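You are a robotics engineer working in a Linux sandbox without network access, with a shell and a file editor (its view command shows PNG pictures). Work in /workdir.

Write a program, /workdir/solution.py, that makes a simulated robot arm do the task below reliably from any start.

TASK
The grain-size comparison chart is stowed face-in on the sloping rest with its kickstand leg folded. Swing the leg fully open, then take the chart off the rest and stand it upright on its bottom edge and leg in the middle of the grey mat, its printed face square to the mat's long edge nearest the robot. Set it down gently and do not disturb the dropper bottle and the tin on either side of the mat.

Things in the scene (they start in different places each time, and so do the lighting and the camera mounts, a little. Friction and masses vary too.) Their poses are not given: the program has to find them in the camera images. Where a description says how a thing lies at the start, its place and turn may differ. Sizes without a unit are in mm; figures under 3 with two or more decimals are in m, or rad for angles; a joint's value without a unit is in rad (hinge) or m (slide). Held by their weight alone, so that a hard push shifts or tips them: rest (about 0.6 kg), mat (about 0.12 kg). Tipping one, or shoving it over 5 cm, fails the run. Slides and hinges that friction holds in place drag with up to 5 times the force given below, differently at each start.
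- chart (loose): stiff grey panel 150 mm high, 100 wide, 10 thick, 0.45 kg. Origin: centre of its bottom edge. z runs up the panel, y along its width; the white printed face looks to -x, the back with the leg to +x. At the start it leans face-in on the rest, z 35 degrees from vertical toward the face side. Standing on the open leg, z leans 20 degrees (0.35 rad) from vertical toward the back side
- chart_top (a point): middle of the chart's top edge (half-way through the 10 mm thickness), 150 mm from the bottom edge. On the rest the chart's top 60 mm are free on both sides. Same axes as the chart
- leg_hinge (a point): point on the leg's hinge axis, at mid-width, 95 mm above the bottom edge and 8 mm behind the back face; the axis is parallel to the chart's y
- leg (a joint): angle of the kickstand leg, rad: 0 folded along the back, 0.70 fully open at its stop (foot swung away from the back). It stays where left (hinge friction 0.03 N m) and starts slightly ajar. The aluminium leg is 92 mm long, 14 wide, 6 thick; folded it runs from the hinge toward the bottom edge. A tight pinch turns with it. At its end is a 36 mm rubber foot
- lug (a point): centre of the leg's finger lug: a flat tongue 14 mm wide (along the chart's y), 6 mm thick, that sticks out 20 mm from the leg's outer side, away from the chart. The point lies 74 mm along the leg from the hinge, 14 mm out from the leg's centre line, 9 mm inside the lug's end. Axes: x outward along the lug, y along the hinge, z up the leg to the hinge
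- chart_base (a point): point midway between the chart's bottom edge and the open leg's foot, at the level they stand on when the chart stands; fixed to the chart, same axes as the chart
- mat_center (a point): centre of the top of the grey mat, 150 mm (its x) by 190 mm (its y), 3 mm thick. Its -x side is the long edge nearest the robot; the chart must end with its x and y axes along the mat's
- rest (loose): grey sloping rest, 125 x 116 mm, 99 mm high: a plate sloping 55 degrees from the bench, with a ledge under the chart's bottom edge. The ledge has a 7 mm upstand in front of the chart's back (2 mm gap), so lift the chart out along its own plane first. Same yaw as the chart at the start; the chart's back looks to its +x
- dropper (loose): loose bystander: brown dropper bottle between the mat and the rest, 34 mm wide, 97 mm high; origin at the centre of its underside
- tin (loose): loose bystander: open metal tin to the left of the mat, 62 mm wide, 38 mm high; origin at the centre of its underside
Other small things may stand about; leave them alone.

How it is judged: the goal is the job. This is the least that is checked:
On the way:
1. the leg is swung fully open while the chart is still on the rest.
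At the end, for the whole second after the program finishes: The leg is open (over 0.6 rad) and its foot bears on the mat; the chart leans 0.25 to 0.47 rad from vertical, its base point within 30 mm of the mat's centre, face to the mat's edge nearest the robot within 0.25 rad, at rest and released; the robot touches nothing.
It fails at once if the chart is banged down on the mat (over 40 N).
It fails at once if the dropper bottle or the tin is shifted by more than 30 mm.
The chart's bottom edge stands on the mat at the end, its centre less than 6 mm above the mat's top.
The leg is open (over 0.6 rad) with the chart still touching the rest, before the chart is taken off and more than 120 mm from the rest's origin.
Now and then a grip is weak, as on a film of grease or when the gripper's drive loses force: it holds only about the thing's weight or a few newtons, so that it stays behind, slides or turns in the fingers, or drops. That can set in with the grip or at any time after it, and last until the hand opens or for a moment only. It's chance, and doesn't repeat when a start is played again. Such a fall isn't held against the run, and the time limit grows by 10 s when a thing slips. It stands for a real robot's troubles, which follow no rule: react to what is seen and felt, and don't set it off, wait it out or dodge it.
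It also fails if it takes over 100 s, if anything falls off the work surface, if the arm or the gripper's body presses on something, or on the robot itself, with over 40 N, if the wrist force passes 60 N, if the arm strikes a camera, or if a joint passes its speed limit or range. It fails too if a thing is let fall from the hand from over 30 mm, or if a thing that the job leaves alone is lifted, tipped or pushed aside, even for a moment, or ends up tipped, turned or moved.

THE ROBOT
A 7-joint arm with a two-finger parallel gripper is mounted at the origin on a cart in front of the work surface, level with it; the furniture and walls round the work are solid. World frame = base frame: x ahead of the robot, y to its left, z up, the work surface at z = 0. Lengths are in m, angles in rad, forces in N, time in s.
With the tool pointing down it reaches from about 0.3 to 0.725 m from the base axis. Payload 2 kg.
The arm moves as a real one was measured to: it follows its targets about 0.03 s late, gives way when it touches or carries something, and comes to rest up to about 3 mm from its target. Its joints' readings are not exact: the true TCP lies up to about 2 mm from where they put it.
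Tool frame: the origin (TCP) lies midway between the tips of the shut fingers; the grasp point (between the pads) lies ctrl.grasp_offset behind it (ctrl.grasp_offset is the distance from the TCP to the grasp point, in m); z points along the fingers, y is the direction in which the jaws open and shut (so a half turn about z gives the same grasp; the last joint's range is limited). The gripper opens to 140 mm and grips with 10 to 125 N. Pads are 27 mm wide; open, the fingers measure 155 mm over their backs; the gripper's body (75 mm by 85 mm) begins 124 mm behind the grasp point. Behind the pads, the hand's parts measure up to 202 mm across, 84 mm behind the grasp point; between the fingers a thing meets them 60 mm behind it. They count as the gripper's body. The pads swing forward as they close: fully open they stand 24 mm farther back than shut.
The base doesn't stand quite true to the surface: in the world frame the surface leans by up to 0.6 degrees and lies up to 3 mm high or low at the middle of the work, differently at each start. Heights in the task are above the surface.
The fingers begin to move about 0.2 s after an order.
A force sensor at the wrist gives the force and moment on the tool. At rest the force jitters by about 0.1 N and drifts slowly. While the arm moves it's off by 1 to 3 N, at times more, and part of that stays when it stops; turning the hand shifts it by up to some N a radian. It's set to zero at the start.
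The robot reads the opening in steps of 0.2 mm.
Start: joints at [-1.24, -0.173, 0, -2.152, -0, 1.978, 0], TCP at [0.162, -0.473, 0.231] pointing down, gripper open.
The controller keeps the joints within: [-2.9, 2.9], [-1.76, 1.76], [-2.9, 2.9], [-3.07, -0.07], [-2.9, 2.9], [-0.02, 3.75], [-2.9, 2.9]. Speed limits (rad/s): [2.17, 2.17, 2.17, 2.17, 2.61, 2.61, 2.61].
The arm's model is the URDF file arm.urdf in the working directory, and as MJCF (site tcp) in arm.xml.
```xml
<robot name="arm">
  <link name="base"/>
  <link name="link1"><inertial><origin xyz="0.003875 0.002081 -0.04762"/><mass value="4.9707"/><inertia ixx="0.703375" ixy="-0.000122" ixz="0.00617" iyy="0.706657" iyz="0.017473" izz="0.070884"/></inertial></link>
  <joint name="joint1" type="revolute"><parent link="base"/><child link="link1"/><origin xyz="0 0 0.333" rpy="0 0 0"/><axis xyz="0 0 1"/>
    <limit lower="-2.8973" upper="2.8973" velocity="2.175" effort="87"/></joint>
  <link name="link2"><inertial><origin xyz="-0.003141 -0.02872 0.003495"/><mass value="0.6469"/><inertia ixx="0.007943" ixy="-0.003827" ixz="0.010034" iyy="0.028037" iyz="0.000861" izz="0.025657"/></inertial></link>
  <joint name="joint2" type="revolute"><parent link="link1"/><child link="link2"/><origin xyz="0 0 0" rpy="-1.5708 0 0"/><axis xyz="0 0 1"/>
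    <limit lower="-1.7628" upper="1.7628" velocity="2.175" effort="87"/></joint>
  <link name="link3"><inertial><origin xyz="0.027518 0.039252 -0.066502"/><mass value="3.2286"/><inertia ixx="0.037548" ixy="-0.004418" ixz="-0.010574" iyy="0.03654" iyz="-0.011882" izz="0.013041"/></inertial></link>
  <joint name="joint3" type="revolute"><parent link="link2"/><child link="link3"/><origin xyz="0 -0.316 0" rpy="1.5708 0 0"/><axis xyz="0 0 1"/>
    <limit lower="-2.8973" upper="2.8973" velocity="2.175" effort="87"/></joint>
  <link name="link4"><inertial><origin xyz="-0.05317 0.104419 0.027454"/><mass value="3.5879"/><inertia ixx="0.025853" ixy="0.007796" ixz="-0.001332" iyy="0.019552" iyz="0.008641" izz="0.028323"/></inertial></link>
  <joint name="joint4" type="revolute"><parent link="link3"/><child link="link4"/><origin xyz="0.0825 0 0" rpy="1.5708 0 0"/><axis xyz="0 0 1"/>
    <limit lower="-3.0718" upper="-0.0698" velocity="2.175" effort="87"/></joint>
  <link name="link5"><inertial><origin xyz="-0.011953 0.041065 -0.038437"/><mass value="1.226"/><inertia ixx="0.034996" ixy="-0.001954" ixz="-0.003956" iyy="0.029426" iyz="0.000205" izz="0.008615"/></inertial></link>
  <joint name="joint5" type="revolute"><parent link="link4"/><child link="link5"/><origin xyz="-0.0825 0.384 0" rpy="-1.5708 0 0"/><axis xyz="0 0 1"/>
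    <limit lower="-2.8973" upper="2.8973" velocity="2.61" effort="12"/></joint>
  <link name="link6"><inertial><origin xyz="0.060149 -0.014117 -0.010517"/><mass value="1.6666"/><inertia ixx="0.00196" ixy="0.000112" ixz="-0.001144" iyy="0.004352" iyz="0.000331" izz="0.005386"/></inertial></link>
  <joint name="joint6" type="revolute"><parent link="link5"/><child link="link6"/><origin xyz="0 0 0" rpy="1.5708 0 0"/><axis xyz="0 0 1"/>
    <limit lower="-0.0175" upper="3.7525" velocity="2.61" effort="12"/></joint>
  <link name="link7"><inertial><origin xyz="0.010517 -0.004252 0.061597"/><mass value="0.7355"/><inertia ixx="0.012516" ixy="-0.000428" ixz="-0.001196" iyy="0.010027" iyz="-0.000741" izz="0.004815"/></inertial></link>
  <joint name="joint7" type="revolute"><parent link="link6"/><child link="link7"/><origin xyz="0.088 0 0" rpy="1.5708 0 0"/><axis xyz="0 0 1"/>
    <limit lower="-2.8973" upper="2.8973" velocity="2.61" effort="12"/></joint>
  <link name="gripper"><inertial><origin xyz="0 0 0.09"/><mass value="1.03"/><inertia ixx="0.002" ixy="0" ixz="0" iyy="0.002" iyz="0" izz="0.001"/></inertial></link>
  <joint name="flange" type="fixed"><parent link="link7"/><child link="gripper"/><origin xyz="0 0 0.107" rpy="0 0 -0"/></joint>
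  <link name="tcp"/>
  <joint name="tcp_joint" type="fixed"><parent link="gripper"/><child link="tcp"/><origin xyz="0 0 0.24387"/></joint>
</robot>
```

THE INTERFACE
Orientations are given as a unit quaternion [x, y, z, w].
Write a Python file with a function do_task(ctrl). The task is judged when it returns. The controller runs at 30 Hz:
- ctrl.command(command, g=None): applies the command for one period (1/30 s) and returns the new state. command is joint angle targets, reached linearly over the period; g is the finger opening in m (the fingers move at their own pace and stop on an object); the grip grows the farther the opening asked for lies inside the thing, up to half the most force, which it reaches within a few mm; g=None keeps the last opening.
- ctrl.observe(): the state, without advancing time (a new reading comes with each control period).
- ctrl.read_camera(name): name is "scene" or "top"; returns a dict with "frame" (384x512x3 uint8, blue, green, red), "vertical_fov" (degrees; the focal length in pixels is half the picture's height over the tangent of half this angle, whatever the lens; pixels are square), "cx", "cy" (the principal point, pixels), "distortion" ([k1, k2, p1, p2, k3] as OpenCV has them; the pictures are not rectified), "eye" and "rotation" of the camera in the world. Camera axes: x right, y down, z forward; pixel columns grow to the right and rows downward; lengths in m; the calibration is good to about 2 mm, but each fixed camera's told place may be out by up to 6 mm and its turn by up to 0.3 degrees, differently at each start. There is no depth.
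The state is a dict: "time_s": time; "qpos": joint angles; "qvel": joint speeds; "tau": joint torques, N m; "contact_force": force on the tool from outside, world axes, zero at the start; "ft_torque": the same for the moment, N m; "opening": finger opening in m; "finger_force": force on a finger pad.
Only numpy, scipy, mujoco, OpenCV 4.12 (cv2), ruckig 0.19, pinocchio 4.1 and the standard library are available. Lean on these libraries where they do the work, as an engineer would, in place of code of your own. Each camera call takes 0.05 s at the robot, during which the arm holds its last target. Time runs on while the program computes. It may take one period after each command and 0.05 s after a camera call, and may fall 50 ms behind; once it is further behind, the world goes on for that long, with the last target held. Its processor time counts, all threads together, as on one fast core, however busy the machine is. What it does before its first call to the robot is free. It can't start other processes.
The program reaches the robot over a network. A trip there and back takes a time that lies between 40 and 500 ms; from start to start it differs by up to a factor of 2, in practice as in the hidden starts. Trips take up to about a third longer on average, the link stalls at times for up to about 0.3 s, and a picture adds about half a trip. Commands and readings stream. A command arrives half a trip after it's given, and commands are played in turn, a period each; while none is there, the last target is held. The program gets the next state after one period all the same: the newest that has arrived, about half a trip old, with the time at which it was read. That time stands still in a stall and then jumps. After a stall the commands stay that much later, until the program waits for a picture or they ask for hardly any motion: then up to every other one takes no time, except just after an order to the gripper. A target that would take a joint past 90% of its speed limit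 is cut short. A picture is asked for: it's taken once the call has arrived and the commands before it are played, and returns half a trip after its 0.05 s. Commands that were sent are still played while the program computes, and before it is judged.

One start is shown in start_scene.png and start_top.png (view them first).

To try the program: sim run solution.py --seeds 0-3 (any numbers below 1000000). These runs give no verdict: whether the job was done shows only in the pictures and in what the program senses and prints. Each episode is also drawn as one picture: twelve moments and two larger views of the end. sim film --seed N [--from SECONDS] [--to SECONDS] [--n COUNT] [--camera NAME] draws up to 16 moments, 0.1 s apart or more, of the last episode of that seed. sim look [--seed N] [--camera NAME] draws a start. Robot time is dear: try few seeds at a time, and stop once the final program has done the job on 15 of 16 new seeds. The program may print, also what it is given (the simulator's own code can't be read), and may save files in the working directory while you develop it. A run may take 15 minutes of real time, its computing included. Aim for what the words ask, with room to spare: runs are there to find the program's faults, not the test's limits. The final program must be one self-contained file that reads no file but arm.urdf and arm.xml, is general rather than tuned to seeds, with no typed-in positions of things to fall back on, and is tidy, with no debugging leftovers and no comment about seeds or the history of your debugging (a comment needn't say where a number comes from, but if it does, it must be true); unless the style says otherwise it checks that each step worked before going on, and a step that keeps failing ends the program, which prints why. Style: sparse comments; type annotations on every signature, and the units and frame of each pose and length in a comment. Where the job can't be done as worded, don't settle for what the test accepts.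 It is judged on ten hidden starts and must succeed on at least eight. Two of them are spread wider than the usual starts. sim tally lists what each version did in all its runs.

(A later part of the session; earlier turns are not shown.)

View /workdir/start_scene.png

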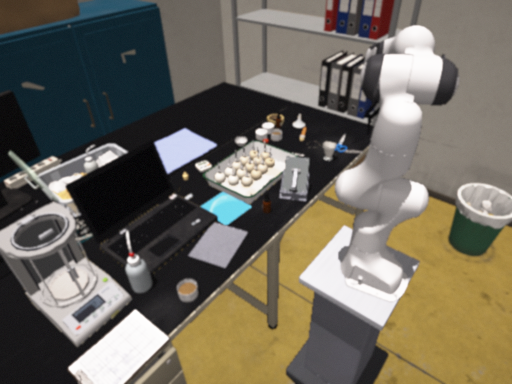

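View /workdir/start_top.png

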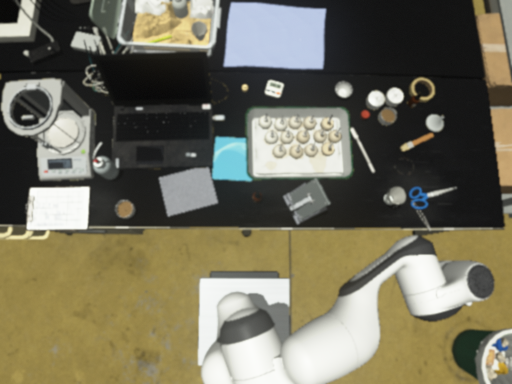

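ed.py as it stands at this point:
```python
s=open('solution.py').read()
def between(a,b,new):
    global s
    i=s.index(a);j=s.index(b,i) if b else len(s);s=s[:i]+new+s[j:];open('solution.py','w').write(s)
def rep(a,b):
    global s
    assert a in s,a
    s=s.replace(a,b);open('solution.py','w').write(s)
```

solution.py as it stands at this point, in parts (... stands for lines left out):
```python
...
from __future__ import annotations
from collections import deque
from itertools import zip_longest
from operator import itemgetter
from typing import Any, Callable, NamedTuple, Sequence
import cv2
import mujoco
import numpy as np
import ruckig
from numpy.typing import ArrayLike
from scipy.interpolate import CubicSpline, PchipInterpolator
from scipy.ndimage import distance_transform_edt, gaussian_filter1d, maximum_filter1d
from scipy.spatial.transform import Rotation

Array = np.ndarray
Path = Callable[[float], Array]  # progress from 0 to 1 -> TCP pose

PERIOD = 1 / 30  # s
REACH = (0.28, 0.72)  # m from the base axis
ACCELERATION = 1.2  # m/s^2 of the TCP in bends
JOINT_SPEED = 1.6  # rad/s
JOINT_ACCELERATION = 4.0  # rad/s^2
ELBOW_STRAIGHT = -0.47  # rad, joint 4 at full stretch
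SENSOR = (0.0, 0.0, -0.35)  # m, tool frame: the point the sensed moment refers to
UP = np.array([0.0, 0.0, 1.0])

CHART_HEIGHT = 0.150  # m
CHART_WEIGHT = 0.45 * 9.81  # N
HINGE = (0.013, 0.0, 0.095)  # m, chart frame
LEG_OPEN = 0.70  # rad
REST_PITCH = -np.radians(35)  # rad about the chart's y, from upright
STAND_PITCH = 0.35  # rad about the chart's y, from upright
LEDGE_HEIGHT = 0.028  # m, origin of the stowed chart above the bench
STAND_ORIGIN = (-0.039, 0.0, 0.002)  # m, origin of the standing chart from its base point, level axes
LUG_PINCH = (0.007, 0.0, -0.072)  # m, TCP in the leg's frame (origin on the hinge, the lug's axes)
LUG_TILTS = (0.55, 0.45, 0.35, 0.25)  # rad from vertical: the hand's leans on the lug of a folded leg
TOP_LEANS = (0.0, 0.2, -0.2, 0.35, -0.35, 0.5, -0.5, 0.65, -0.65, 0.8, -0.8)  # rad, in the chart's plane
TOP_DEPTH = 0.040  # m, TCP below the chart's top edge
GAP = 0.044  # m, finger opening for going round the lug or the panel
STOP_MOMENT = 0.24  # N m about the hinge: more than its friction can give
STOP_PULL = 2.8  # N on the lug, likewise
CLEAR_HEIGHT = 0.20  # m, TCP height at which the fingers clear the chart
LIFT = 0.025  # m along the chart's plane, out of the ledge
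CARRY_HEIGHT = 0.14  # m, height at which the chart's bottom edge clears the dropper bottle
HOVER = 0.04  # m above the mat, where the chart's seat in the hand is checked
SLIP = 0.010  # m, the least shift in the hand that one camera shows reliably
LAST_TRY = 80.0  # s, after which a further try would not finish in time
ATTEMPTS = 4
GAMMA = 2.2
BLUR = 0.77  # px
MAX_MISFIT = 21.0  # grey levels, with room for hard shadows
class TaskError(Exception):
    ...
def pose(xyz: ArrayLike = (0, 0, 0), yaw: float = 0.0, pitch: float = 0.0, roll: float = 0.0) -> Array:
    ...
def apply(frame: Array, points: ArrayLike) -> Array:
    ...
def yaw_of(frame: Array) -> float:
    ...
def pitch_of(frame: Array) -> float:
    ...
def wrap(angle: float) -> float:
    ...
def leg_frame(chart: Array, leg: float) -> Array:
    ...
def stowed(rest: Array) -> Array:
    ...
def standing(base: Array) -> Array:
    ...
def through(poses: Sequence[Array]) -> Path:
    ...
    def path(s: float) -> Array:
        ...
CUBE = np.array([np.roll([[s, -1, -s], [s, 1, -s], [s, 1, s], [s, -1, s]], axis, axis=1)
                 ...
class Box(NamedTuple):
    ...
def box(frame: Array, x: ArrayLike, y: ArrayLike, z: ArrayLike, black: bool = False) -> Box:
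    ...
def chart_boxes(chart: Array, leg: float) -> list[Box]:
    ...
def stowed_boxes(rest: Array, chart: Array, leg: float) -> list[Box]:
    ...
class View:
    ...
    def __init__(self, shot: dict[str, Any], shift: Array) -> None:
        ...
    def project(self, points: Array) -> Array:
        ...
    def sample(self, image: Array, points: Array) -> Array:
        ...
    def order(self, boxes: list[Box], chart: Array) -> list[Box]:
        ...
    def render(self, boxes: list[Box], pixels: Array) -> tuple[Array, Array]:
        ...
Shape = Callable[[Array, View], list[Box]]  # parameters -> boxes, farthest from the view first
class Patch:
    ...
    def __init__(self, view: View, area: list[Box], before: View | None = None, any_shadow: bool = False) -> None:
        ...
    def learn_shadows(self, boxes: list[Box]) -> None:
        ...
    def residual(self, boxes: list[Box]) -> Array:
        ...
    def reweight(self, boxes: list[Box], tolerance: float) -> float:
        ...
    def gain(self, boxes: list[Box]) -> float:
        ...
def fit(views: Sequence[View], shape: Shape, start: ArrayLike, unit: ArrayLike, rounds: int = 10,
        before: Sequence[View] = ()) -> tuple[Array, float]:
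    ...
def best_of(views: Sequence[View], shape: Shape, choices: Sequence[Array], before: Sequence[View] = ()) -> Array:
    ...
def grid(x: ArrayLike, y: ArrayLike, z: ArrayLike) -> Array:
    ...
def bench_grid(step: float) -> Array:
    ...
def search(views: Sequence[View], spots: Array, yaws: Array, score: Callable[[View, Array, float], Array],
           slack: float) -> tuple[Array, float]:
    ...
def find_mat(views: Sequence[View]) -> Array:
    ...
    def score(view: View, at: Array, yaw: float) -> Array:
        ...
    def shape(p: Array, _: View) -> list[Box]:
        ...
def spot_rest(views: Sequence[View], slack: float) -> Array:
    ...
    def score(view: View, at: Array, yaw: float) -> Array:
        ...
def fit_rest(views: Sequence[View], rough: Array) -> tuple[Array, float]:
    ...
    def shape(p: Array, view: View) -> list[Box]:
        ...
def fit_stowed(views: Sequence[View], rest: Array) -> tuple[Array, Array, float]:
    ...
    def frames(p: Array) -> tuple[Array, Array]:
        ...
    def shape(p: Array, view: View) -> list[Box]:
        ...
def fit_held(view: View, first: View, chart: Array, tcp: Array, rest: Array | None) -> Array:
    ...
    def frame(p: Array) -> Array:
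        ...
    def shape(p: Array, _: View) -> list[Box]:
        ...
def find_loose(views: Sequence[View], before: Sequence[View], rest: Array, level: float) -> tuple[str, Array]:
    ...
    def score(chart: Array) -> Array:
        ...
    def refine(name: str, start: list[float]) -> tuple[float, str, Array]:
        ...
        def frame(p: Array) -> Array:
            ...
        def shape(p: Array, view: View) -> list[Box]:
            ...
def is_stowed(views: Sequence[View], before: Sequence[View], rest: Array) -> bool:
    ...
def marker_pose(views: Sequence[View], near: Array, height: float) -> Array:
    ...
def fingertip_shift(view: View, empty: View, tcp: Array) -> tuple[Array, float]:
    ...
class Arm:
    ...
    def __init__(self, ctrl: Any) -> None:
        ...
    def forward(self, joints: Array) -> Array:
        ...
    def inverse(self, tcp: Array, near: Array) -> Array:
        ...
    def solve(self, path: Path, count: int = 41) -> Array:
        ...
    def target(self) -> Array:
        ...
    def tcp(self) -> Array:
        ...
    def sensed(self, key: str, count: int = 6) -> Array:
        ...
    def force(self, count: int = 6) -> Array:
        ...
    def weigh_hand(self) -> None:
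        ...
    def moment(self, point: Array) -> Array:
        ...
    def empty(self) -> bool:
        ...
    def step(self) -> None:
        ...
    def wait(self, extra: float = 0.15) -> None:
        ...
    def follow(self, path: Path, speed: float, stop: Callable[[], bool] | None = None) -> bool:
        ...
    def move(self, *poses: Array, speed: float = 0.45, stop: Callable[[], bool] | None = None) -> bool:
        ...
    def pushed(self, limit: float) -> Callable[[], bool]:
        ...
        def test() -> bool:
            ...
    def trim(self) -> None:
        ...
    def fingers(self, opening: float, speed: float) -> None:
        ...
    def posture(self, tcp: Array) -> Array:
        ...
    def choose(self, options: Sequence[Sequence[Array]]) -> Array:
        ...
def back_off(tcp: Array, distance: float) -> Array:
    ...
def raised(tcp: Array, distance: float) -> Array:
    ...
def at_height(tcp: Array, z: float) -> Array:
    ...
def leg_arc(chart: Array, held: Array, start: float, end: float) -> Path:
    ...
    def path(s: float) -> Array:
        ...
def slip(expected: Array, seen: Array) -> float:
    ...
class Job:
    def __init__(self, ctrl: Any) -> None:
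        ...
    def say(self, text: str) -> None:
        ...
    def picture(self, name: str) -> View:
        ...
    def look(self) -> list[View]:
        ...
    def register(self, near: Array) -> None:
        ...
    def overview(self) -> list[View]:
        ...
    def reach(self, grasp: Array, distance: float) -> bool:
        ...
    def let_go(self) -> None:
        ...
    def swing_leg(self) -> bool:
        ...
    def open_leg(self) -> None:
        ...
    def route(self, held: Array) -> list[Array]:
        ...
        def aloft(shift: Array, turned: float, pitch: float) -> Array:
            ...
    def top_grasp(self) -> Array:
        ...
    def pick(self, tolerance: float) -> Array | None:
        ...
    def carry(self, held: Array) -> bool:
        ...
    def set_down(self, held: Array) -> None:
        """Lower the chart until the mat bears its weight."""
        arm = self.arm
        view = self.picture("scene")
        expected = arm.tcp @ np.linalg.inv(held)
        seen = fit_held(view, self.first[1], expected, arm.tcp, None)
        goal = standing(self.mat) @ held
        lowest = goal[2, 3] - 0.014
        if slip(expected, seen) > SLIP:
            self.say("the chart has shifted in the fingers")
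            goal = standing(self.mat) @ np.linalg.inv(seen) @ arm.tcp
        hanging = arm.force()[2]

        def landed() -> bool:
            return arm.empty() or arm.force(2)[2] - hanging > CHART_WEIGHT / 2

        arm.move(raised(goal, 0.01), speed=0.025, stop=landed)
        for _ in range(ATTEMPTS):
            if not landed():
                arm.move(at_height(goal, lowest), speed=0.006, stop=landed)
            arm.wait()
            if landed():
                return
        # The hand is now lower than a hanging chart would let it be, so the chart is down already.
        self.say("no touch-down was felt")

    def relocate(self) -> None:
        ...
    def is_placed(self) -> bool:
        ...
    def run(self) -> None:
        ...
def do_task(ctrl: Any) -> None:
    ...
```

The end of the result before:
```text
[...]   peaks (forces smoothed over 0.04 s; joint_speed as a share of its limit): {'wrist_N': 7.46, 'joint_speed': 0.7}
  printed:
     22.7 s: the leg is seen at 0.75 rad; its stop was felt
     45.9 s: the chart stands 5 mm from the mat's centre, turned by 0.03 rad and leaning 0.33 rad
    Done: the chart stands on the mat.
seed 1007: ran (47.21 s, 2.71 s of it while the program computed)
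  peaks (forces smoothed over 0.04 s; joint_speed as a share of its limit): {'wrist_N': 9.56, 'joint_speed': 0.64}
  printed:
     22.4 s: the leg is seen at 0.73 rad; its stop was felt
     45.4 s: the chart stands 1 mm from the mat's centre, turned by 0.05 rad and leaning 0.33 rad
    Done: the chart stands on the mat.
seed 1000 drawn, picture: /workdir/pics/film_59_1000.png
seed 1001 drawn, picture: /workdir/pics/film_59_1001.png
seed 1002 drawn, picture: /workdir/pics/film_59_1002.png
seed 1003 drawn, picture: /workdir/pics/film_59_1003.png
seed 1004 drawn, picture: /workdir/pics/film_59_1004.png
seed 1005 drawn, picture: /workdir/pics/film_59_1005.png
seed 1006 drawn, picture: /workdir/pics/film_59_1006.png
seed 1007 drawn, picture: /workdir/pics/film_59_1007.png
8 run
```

```bash
cd /workdir; sim film --seed 1003 --from 28 --to 39 --n 12; cp $(ls -t pics/part_* | head -1) z2.png; sed -i 's/JOINT_SPEED = 1.6/JOINT_SPEED = 1.25/' solution.py; cat solution.py wrap.py > dev.py; sim run dev.py --seeds 1003
```

View /workdir/z2.png

```text
picture: /workdir/pics/part_1_1003.png
seed 1003: ran (50.57 s, 2.79 s of it while the program computed)
  peaks (forces smoothed over 0.04 s; joint_speed as a share of its limit): {'wrist_N': 9.18, 'joint_speed': 0.6}
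  printed:
     22.5 s: the leg is seen at 0.73 rad; its stop was felt
       inhand [ 0.   2.7 -0.3] -0.003
       inhand [  0.    2.8 -20.7] -0.027
     35.4 s: the chart has shifted in the fingers
     48.6 s: the chart stands 12 mm from the mat's centre, turned by 0.00 rad and leaning 0.35 rad
    Done: the chart stands on the mat.
    /workdir/data/r25490.pkl
seed 1003 drawn, picture: /workdir/pics/film_60_1003.png
1 run
```

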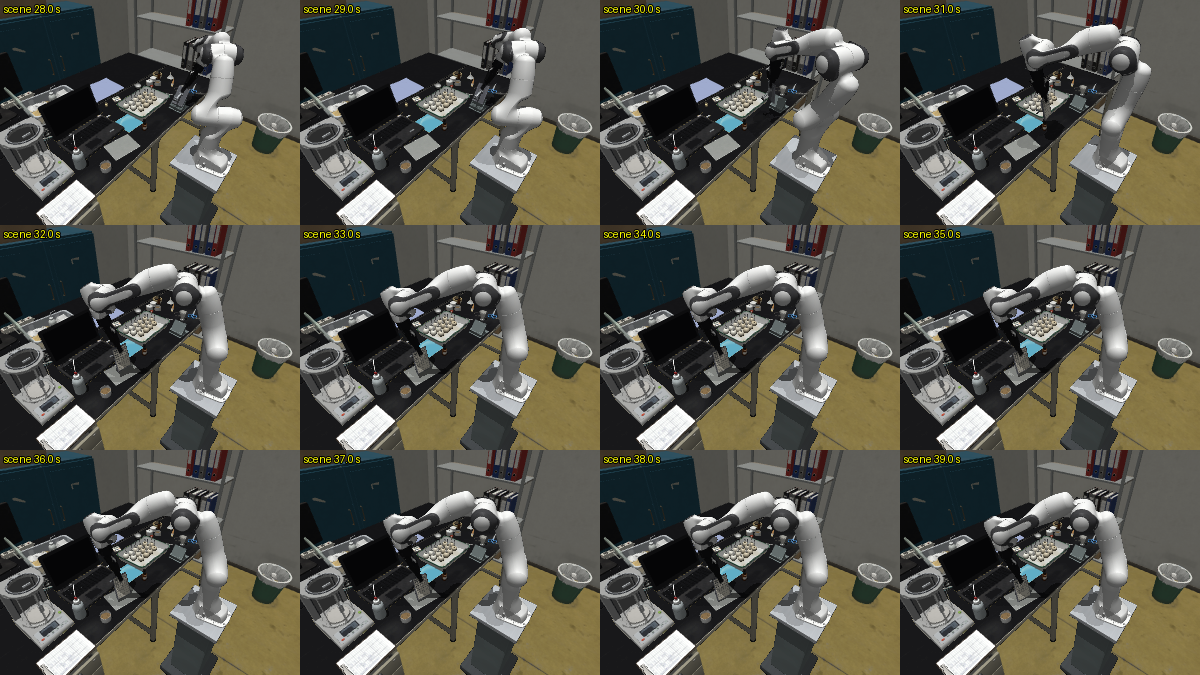

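```bash
cd /workdir; python3 - <<'E'
from ed import *
rep('''        goal = standing(self.mat) @ held
        lowest = goal[2, 3] - 0.014
''','''        stand = standing(self.mat)
        goal = unshifted = stand @ held
''')
rep('''            goal = standing(self.mat) @ np.linalg.inv(seen) @ arm.tcp
''','''            goal = stand @ np.linalg.inv(seen) @ arm.tcp
        # The descent ends below where an unshifted chart would land, in case the picture was misread.
        slid = (goal - unshifted)[2, 3] / stand[2, 2]
        lowest = raised(pose(-slid * stand[:3, 2]) @ goal, -0.014)
''')
rep('arm.move(at_height(goal, lowest),','arm.move(lowest,')
E
awk 'length>120' solution.py; sim run solution.py --seeds 2000-2007 | grep -v 'printed'
```

```text
seed 2000: ran (49.27 s, 3.24 s of it while the program computed)
  peaks (forces smoothed over 0.04 s; joint_speed as a share of its limit): {'wrist_N': 8.27, 'joint_speed': 0.56}
     23.5 s: the leg is seen at 0.72 rad; its stop was felt
     47.3 s: the chart stands 4 mm from the mat's centre, turned by 0.03 rad and leaning 0.33 rad
    Done: the chart stands on the mat.
seed 2001: ran (54.46 s, 2.58 s of it while the program computed)
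  peaks (forces smoothed over 0.04 s; joint_speed as a share of its limit): {'wrist_N': 11.27, 'joint_speed': 0.59}
     25.9 s: the leg is seen at 0.73 rad; its stop was felt
     52.5 s: the chart stands 5 mm from the mat's centre, turned by 0.02 rad and leaning 0.35 rad
    Done: the chart stands on the mat.
seed 2002: ran (48.95 s, 2.58 s of it while the program computed)
  peaks (forces smoothed over 0.04 s; joint_speed as a share of its limit): {'wrist_N': 7.51, 'joint_speed': 0.64}
     23.1 s: the leg is seen at 0.69 rad; its stop was felt
     46.9 s: the chart stands 1 mm from the mat's centre, turned by 0.02 rad and leaning 0.36 rad
    Done: the chart stands on the mat.
seed 2003: ran (47.88 s, 2.43 s of it while the program computed)
  peaks (forces smoothed over 0.04 s; joint_speed as a share of its limit): {'wrist_N': 9.09, 'joint_speed': 0.57}
     22.3 s: the leg is seen at 0.74 rad; its stop was felt
     46.0 s: the chart stands 2 mm from the mat's centre, turned by 0.02 rad and leaning 0.35 rad
    Done: the chart stands on the mat.
seed 2004: ran (54.63 s, 3.71 s of it while the program computed)
  peaks (forces smoothed over 0.04 s; joint_speed as a share of its limit): {'wrist_N': 8.5, 'joint_speed': 0.6}
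     26.8 s: the leg is seen at 0.73 rad; its stop was felt
     52.7 s: the chart stands 4 mm from the mat's centre, turned by 0.02 rad and leaning 0.35 rad
    Done: the chart stands on the mat.
seed 2005: ran (48.2 s, 2.31 s of it while the program computed)
  peaks (forces smoothed over 0.04 s; joint_speed as a share of its limit): {'wrist_N': 10.61, 'joint_speed': 0.59}
     22.1 s: the leg is seen at 0.73 rad; its stop was felt
     46.3 s: the chart stands 2 mm from the mat's centre, turned by 0.01 rad and leaning 0.35 rad
    Done: the chart stands on the mat.
seed 2006: ran (49.58 s, 3.42 s of it while the program computed)
  peaks (forces smoothed over 0.04 s; joint_speed as a share of its limit): {'wrist_N': 8.96, 'joint_speed': 0.51}
     23.8 s: the leg is seen at 0.72 rad; its stop was felt
     47.7 s: the chart stands 1 mm from the mat's centre, turned by 0.01 rad and leaning 0.35 rad
    Done: the chart stands on the mat.
seed 2007: ran (48.72 s, 2.61 s of it while the program computed)
  peaks (forces smoothed over 0.04 s; joint_speed as a share of its limit): {'wrist_N': 8.1, 'joint_speed': 0.6}
     22.3 s: the leg is seen at 0.73 rad; its stop was felt
     46.8 s: the chart stands 0 mm from the mat's centre, turned by 0.03 rad and leaning 0.34 rad
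    Done: the chart stands on the mat.
seed 2000 drawn, picture: /workdir/pics/film_68_2000.png
seed 2001 drawn, picture: /workdir/pics/film_68_2001.png
seed 2002 drawn, picture: /workdir/pics/film_68_2002.png
seed 2003 drawn, picture: /workdir/pics/film_68_2003.png
seed 2004 drawn, picture: /workdir/pics/film_68_2004.png
seed 2005 drawn, picture: /workdir/pics/film_68_2005.png
seed 2006 drawn, picture: /workdir/pics/film_68_2006.png
seed 2007 drawn, picture: /workdir/pics/film_68_2007.png
8 run
```

```bash
cd /workdir; sim run solution.py --seeds 2008-2015 | grep -v 'printed\|drawn'; python3 - <<'E'
import cv2,numpy as np,glob,subprocess
T=[]
for k in range(2000,2016):
    f=subprocess.run(f'sim film --seed {k} --n 2 --camera top',shell=True,capture_output=True,text=True).stdout.split()[-1]
    a=cv2.imread(f);e=cv2.imread(glob.glob(f'pics/film_*_{k}.png')[0])
    t=np.vstack([a[175:285,110:450],a[175:285,710:1050],e[855:1005,700:1040]]);t=cv2.resize(t,None,fx=1.4,fy=1.4,interpolation=cv2.INTER_CUBIC);t=(255*(t/255)**.75).astype(np.uint8)
    cv2.putText(t,str(k),(3,16),0,.6,(0,255,255),2);T.append(cv2.copyMakeBorder(t,0,4,0,4,0,value=(255,255,255)))
cv2.imwrite('z.png',np.vstack([np.hstack(T[i:i+4]) for i in (0,4)]));cv2.imwrite('z2.png',np.vstack([np.hstack(T[i:i+4]) for i in (8,12)]))
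E
sim tally solution.py
```

View /workdir/z.png

View /workdir/z2.png

```text
seed 2008: ran (51.98 s, 2.58 s of it while the program computed)
  peaks (forces smoothed over 0.04 s; joint_speed as a share of its limit): {'wrist_N': 8.9, 'joint_speed': 0.56}
     25.0 s: the leg is seen at 0.72 rad; its stop was felt
     50.0 s: the chart stands 1 mm from the mat's centre, turned by 0.03 rad and leaning 0.35 rad
    Done: the chart stands on the mat.
seed 2009: ran (49.56 s, 2.81 s of it while the program computed)
  peaks (forces smoothed over 0.04 s; joint_speed as a share of its limit): {'wrist_N': 7.76, 'joint_speed': 0.61}
     22.9 s: the leg is seen at 0.75 rad; its stop was felt
     47.6 s: the chart stands 1 mm from the mat's centre, turned by 0.05 rad and leaning 0.33 rad
    Done: the chart stands on the mat.
seed 2010: ran (50.36 s, 2.73 s of it while the program computed)
  peaks (forces smoothed over 0.04 s; joint_speed as a share of its limit): {'wrist_N': 7.8, 'joint_speed': 0.53}
     24.7 s: the leg is seen at 0.71 rad; its stop was felt
     48.4 s: the chart stands 1 mm from the mat's centre, turned by 0.04 rad and leaning 0.34 rad
    Done: the chart stands on the mat.
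seed 2011: ran (46.61 s, 2.69 s of it while the program computed)
  peaks (forces smoothed over 0.04 s; joint_speed as a share of its limit): {'wrist_N': 8.83, 'joint_speed': 0.57}
     21.8 s: the leg is seen at 0.74 rad; its stop was felt
     44.7 s: the chart stands 1 mm from the mat's centre, turned by 0.02 rad and leaning 0.36 rad
    Done: the chart stands on the mat.
seed 2012: ran (52.98 s, 2.62 s of it while the program computed)
  peaks (forces smoothed over 0.04 s; joint_speed as a share of its limit): {'wrist_N': 9.05, 'joint_speed': 0.6}
     25.5 s: the leg is seen at 0.74 rad; its stop was felt
     51.0 s: the chart stands 4 mm from the mat's centre, turned by 0.02 rad and leaning 0.35 rad
    Done: the chart stands on the mat.
seed 2013: ran (47.78 s, 2.33 s of it while the program computed)
  peaks (forces smoothed over 0.04 s; joint_speed as a share of its limit): {'wrist_N': 6.71, 'joint_speed': 0.6}
     21.6 s: the leg is seen at 0.73 rad; its stop was felt
     45.8 s: the chart stands 2 mm from the mat's centre, turned by 0.03 rad and leaning 0.36 rad
    Done: the chart stands on the mat.
seed 2014: ran (47.44 s, 3.38 s of it while the program computed)
  peaks (forces smoothed over 0.04 s; joint_speed as a share of its limit): {'wrist_N': 8.13, 'joint_speed': 0.53}
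     22.2 s: the leg is seen at 0.72 rad; its stop was felt
     45.5 s: the chart stands 2 mm from the mat's centre, turned by 0.02 rad and leaning 0.34 rad
    Done: the chart stands on the mat.
seed 2015: ran (50.98 s, 2.54 s of it while the program computed)
  peaks (forces smoothed over 0.04 s; joint_speed as a share of its limit): {'wrist_N': 8.63, 'joint_speed': 0.59}
     24.2 s: the leg is seen at 0.72 rad; its stop was felt
     49.0 s: the chart stands 7 mm from the mat's centre, turned by 0.02 rad and leaning 0.38 rad
    Done: the chart stands on the mat.
8 run
versions 1-1: 8 runs
version 2, ex1.py: 1 runs, on seeds 0; peak wrist force 3 N, highest fall 0 mm, largest shift of a thing to be left alone 0 mm
version 3, dev.py: 1 runs, on seeds 0; peak wrist force 14 N, highest fall 0 mm, largest shift of a thing to be left alone 0 mm
version 4, dev.py: 8 runs, on seeds 1-8; peak wrist force 10 N, highest fall 0 mm, largest shift of a thing to be left alone 5 mm
version 5, dev.py: 4 runs, on seeds 1,3,9-10; peak wrist force 8 N, highest fall 0 mm, largest shift of a thing to be left alone 3 mm
version 6, dev.py: 4 runs, on seeds 1,3,11-12; peak wrist force 10 N, highest fall 0 mm, largest shift of a thing to be left alone 2 mm
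version 7, devinj.py: 6 runs, on seeds 0,2,4-7; peak wrist force 14 N, highest fall 97 mm, largest shift of a thing to be left alone 216 mm
version 8, cap.py: 10 runs, on seeds 20,23,25,43,70-71,79,90,94,96; peak wrist force 0 N, highest fall 0 mm, largest shift of a thing to be left alone 0 mm
version 9, dev.py: 6 runs, on seeds 20,25,31,43,45,70; peak wrist force 15 N, highest fall 0 mm, largest shift of a thing to be left alone 11 mm
version 10, devinj.py: 3 runs, on seeds 2,5-6; peak wrist force 11 N, highest fall 0 mm, largest shift of a thing to be left alone 5 mm
version 11, solution.py: 8 runs, on seeds 1000-1007; peak wrist force 17 N, highest fall 0 mm, largest shift of a thing to be left alone 6 mm
version 12, dev.py: 1 runs, on seeds 1003; peak wrist force 9 N, highest fall 0 mm, largest shift of a thing to be left alone 4 mm
version 13, solution.py as it stands: 16 runs, on seeds 2000-2015; peak wrist force 11 N, highest fall 0 mm, largest shift of a thing to be left alone 4 mm
```

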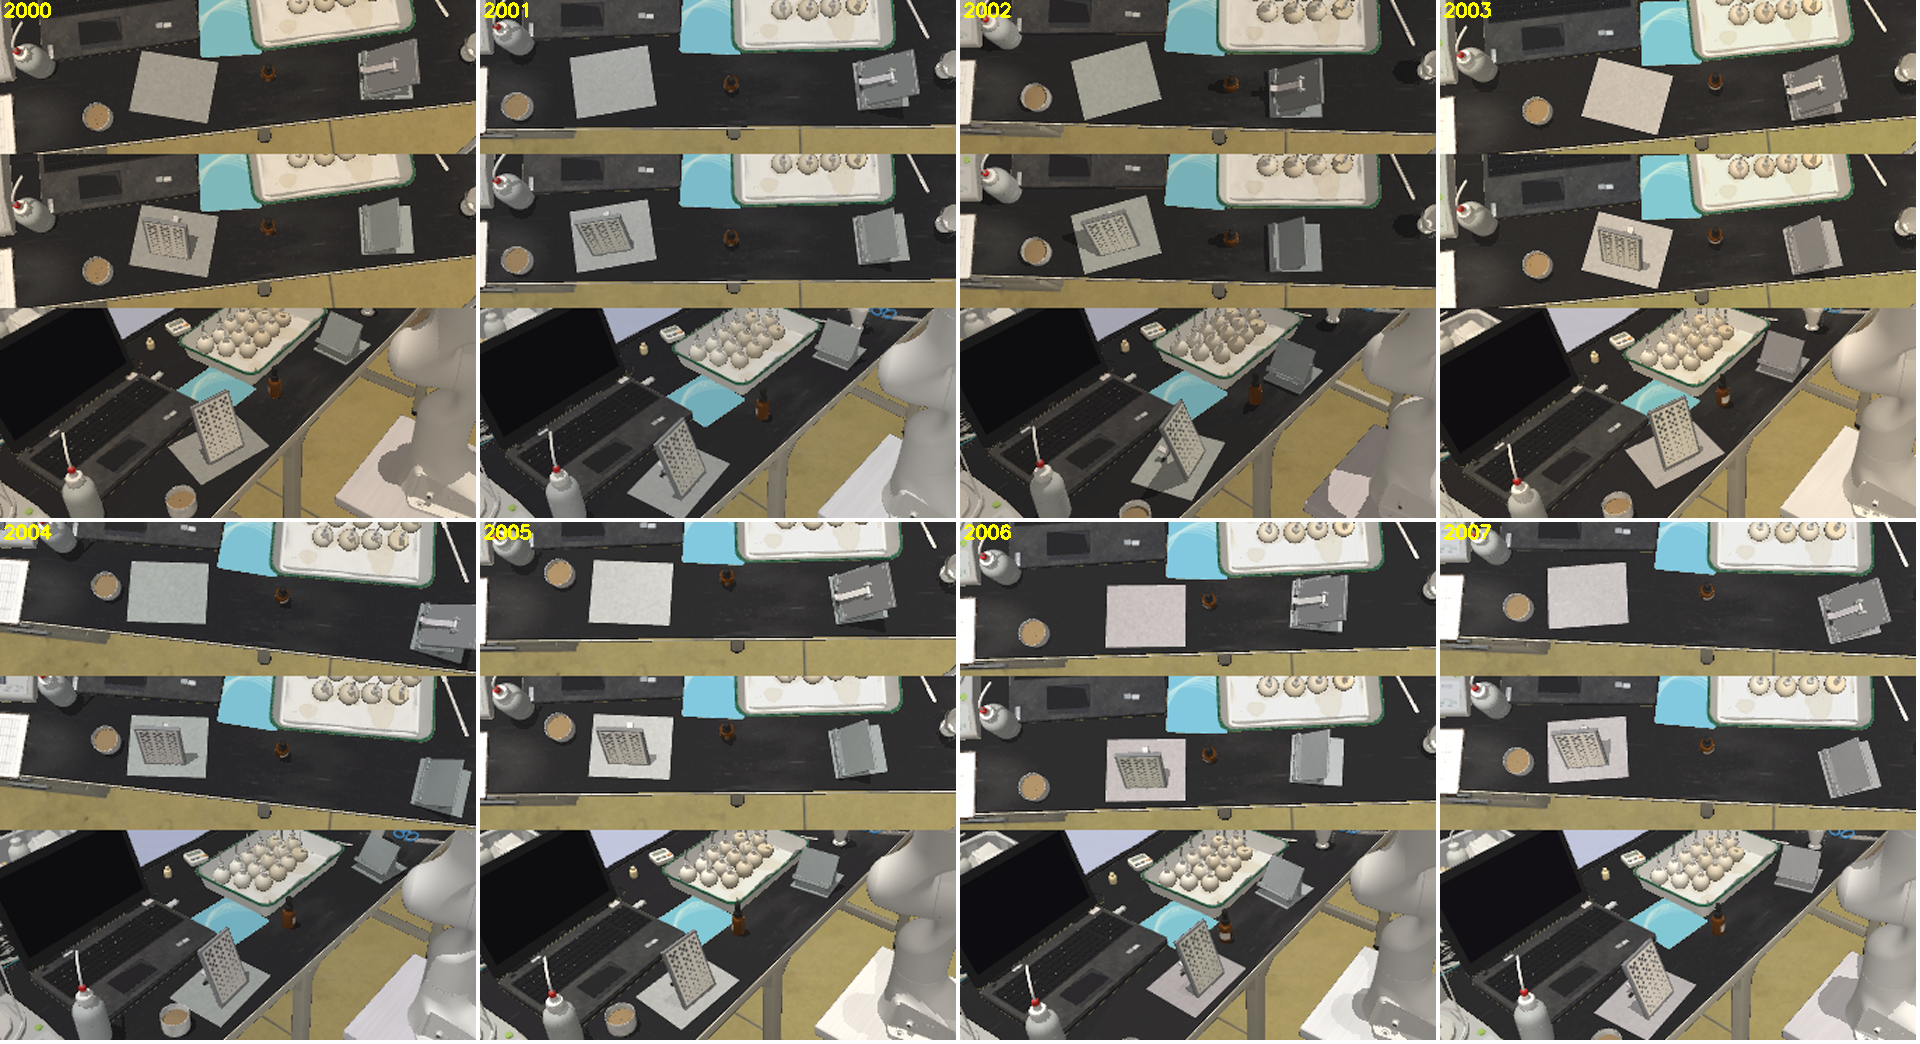

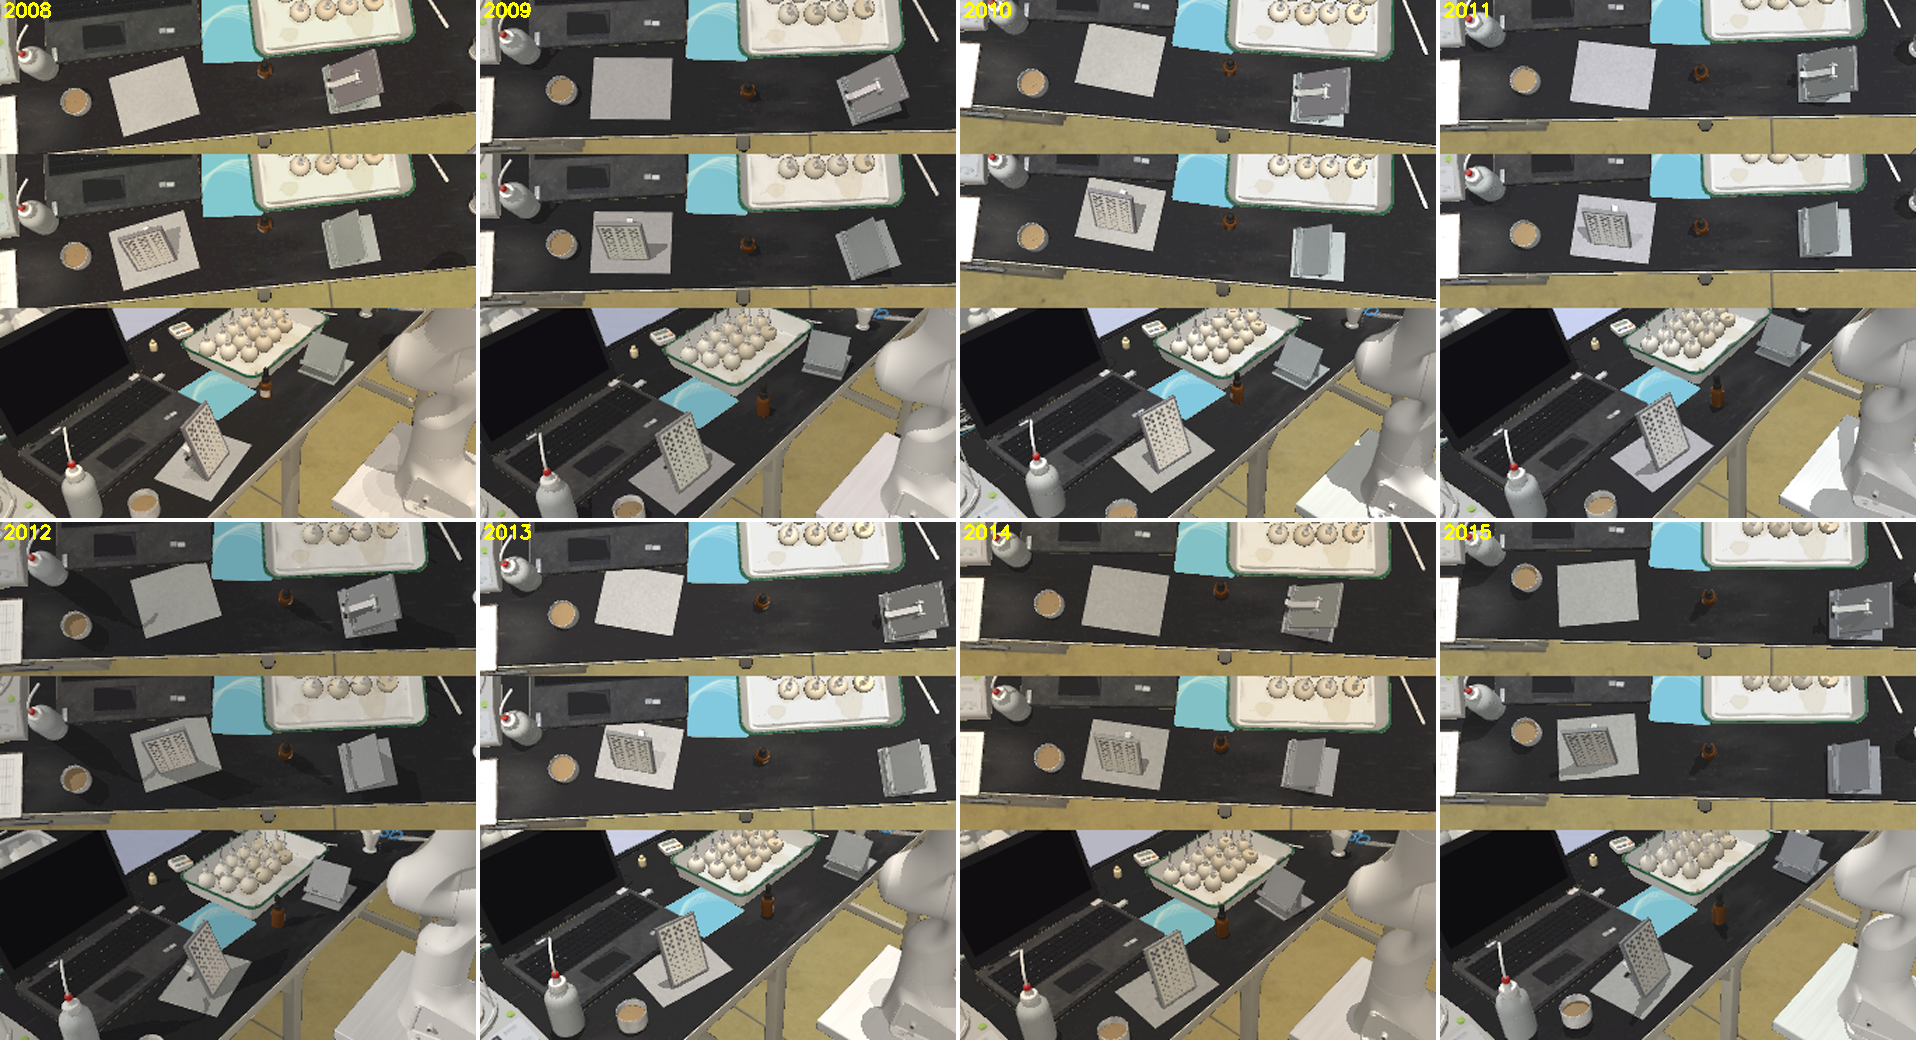

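```bash
cd /workdir; python3 - <<'E'
import cv2,numpy as np,subprocess,glob
T=[]
for k in [*range(2000,2016),20,25,31,43,45,70]:
    g=glob.glob(f'pics/part_*_{k}.png')
    f=g[0] if g else subprocess.run(f'sim film --seed {k} --n 2 --camera top',shell=True,capture_output=True,text=True).stdout.split()[-1]
    a=cv2.imread(f);p,q=a[175:285,110:470],a[175:285,710:1070];t=p//2;t[cv2.absdiff(p,q).max(2)>12]=(0,0,255)
    t=cv2.resize(t,None,fx=1.35,fy=1.35);cv2.putText(t,str(k),(3,16),0,.6,(0,255,255),2);T.append(t)
T+=[T[0]*0]*2
cv2.imwrite('/tmp/d.png',np.vstack([np.hstack(T[i:i+4]) for i in range(0,24,4)]))
E
mkdir -p dev; mv cap.py dev.py devinj.py ed.py ex1.py inj.py lg.py mc.py sh.py t[0-9]*.py v.py vis.py wrap.py plan.txt z*.png data dev/; rm -rf __pycache__; ls; sim tally solution.py | tail -1
```

View /tmp/d.png

```text
arm.urdf
arm.xml
dev
pics
solution.py
start_scene.png
start_top.png
version 13, solution.py as it stands: 16 runs, on seeds 2000-2015; peak wrist force 11 N, highest fall 0 mm, largest shift of a thing to be left alone 4 mm
```

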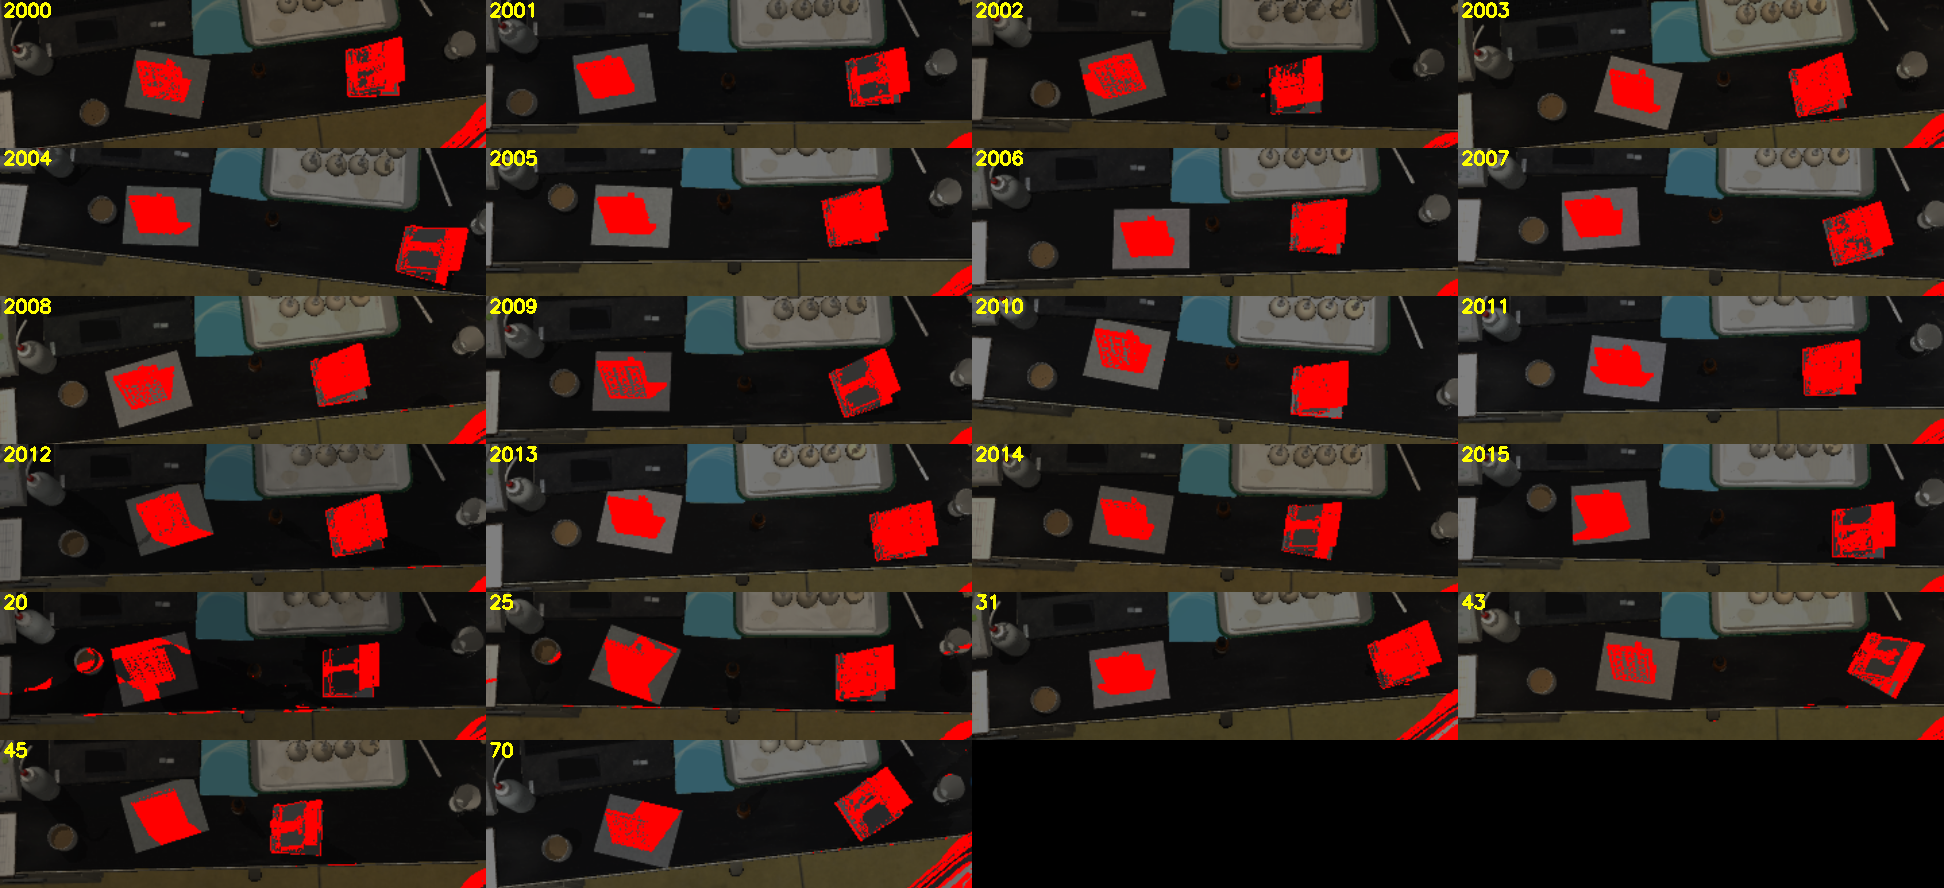

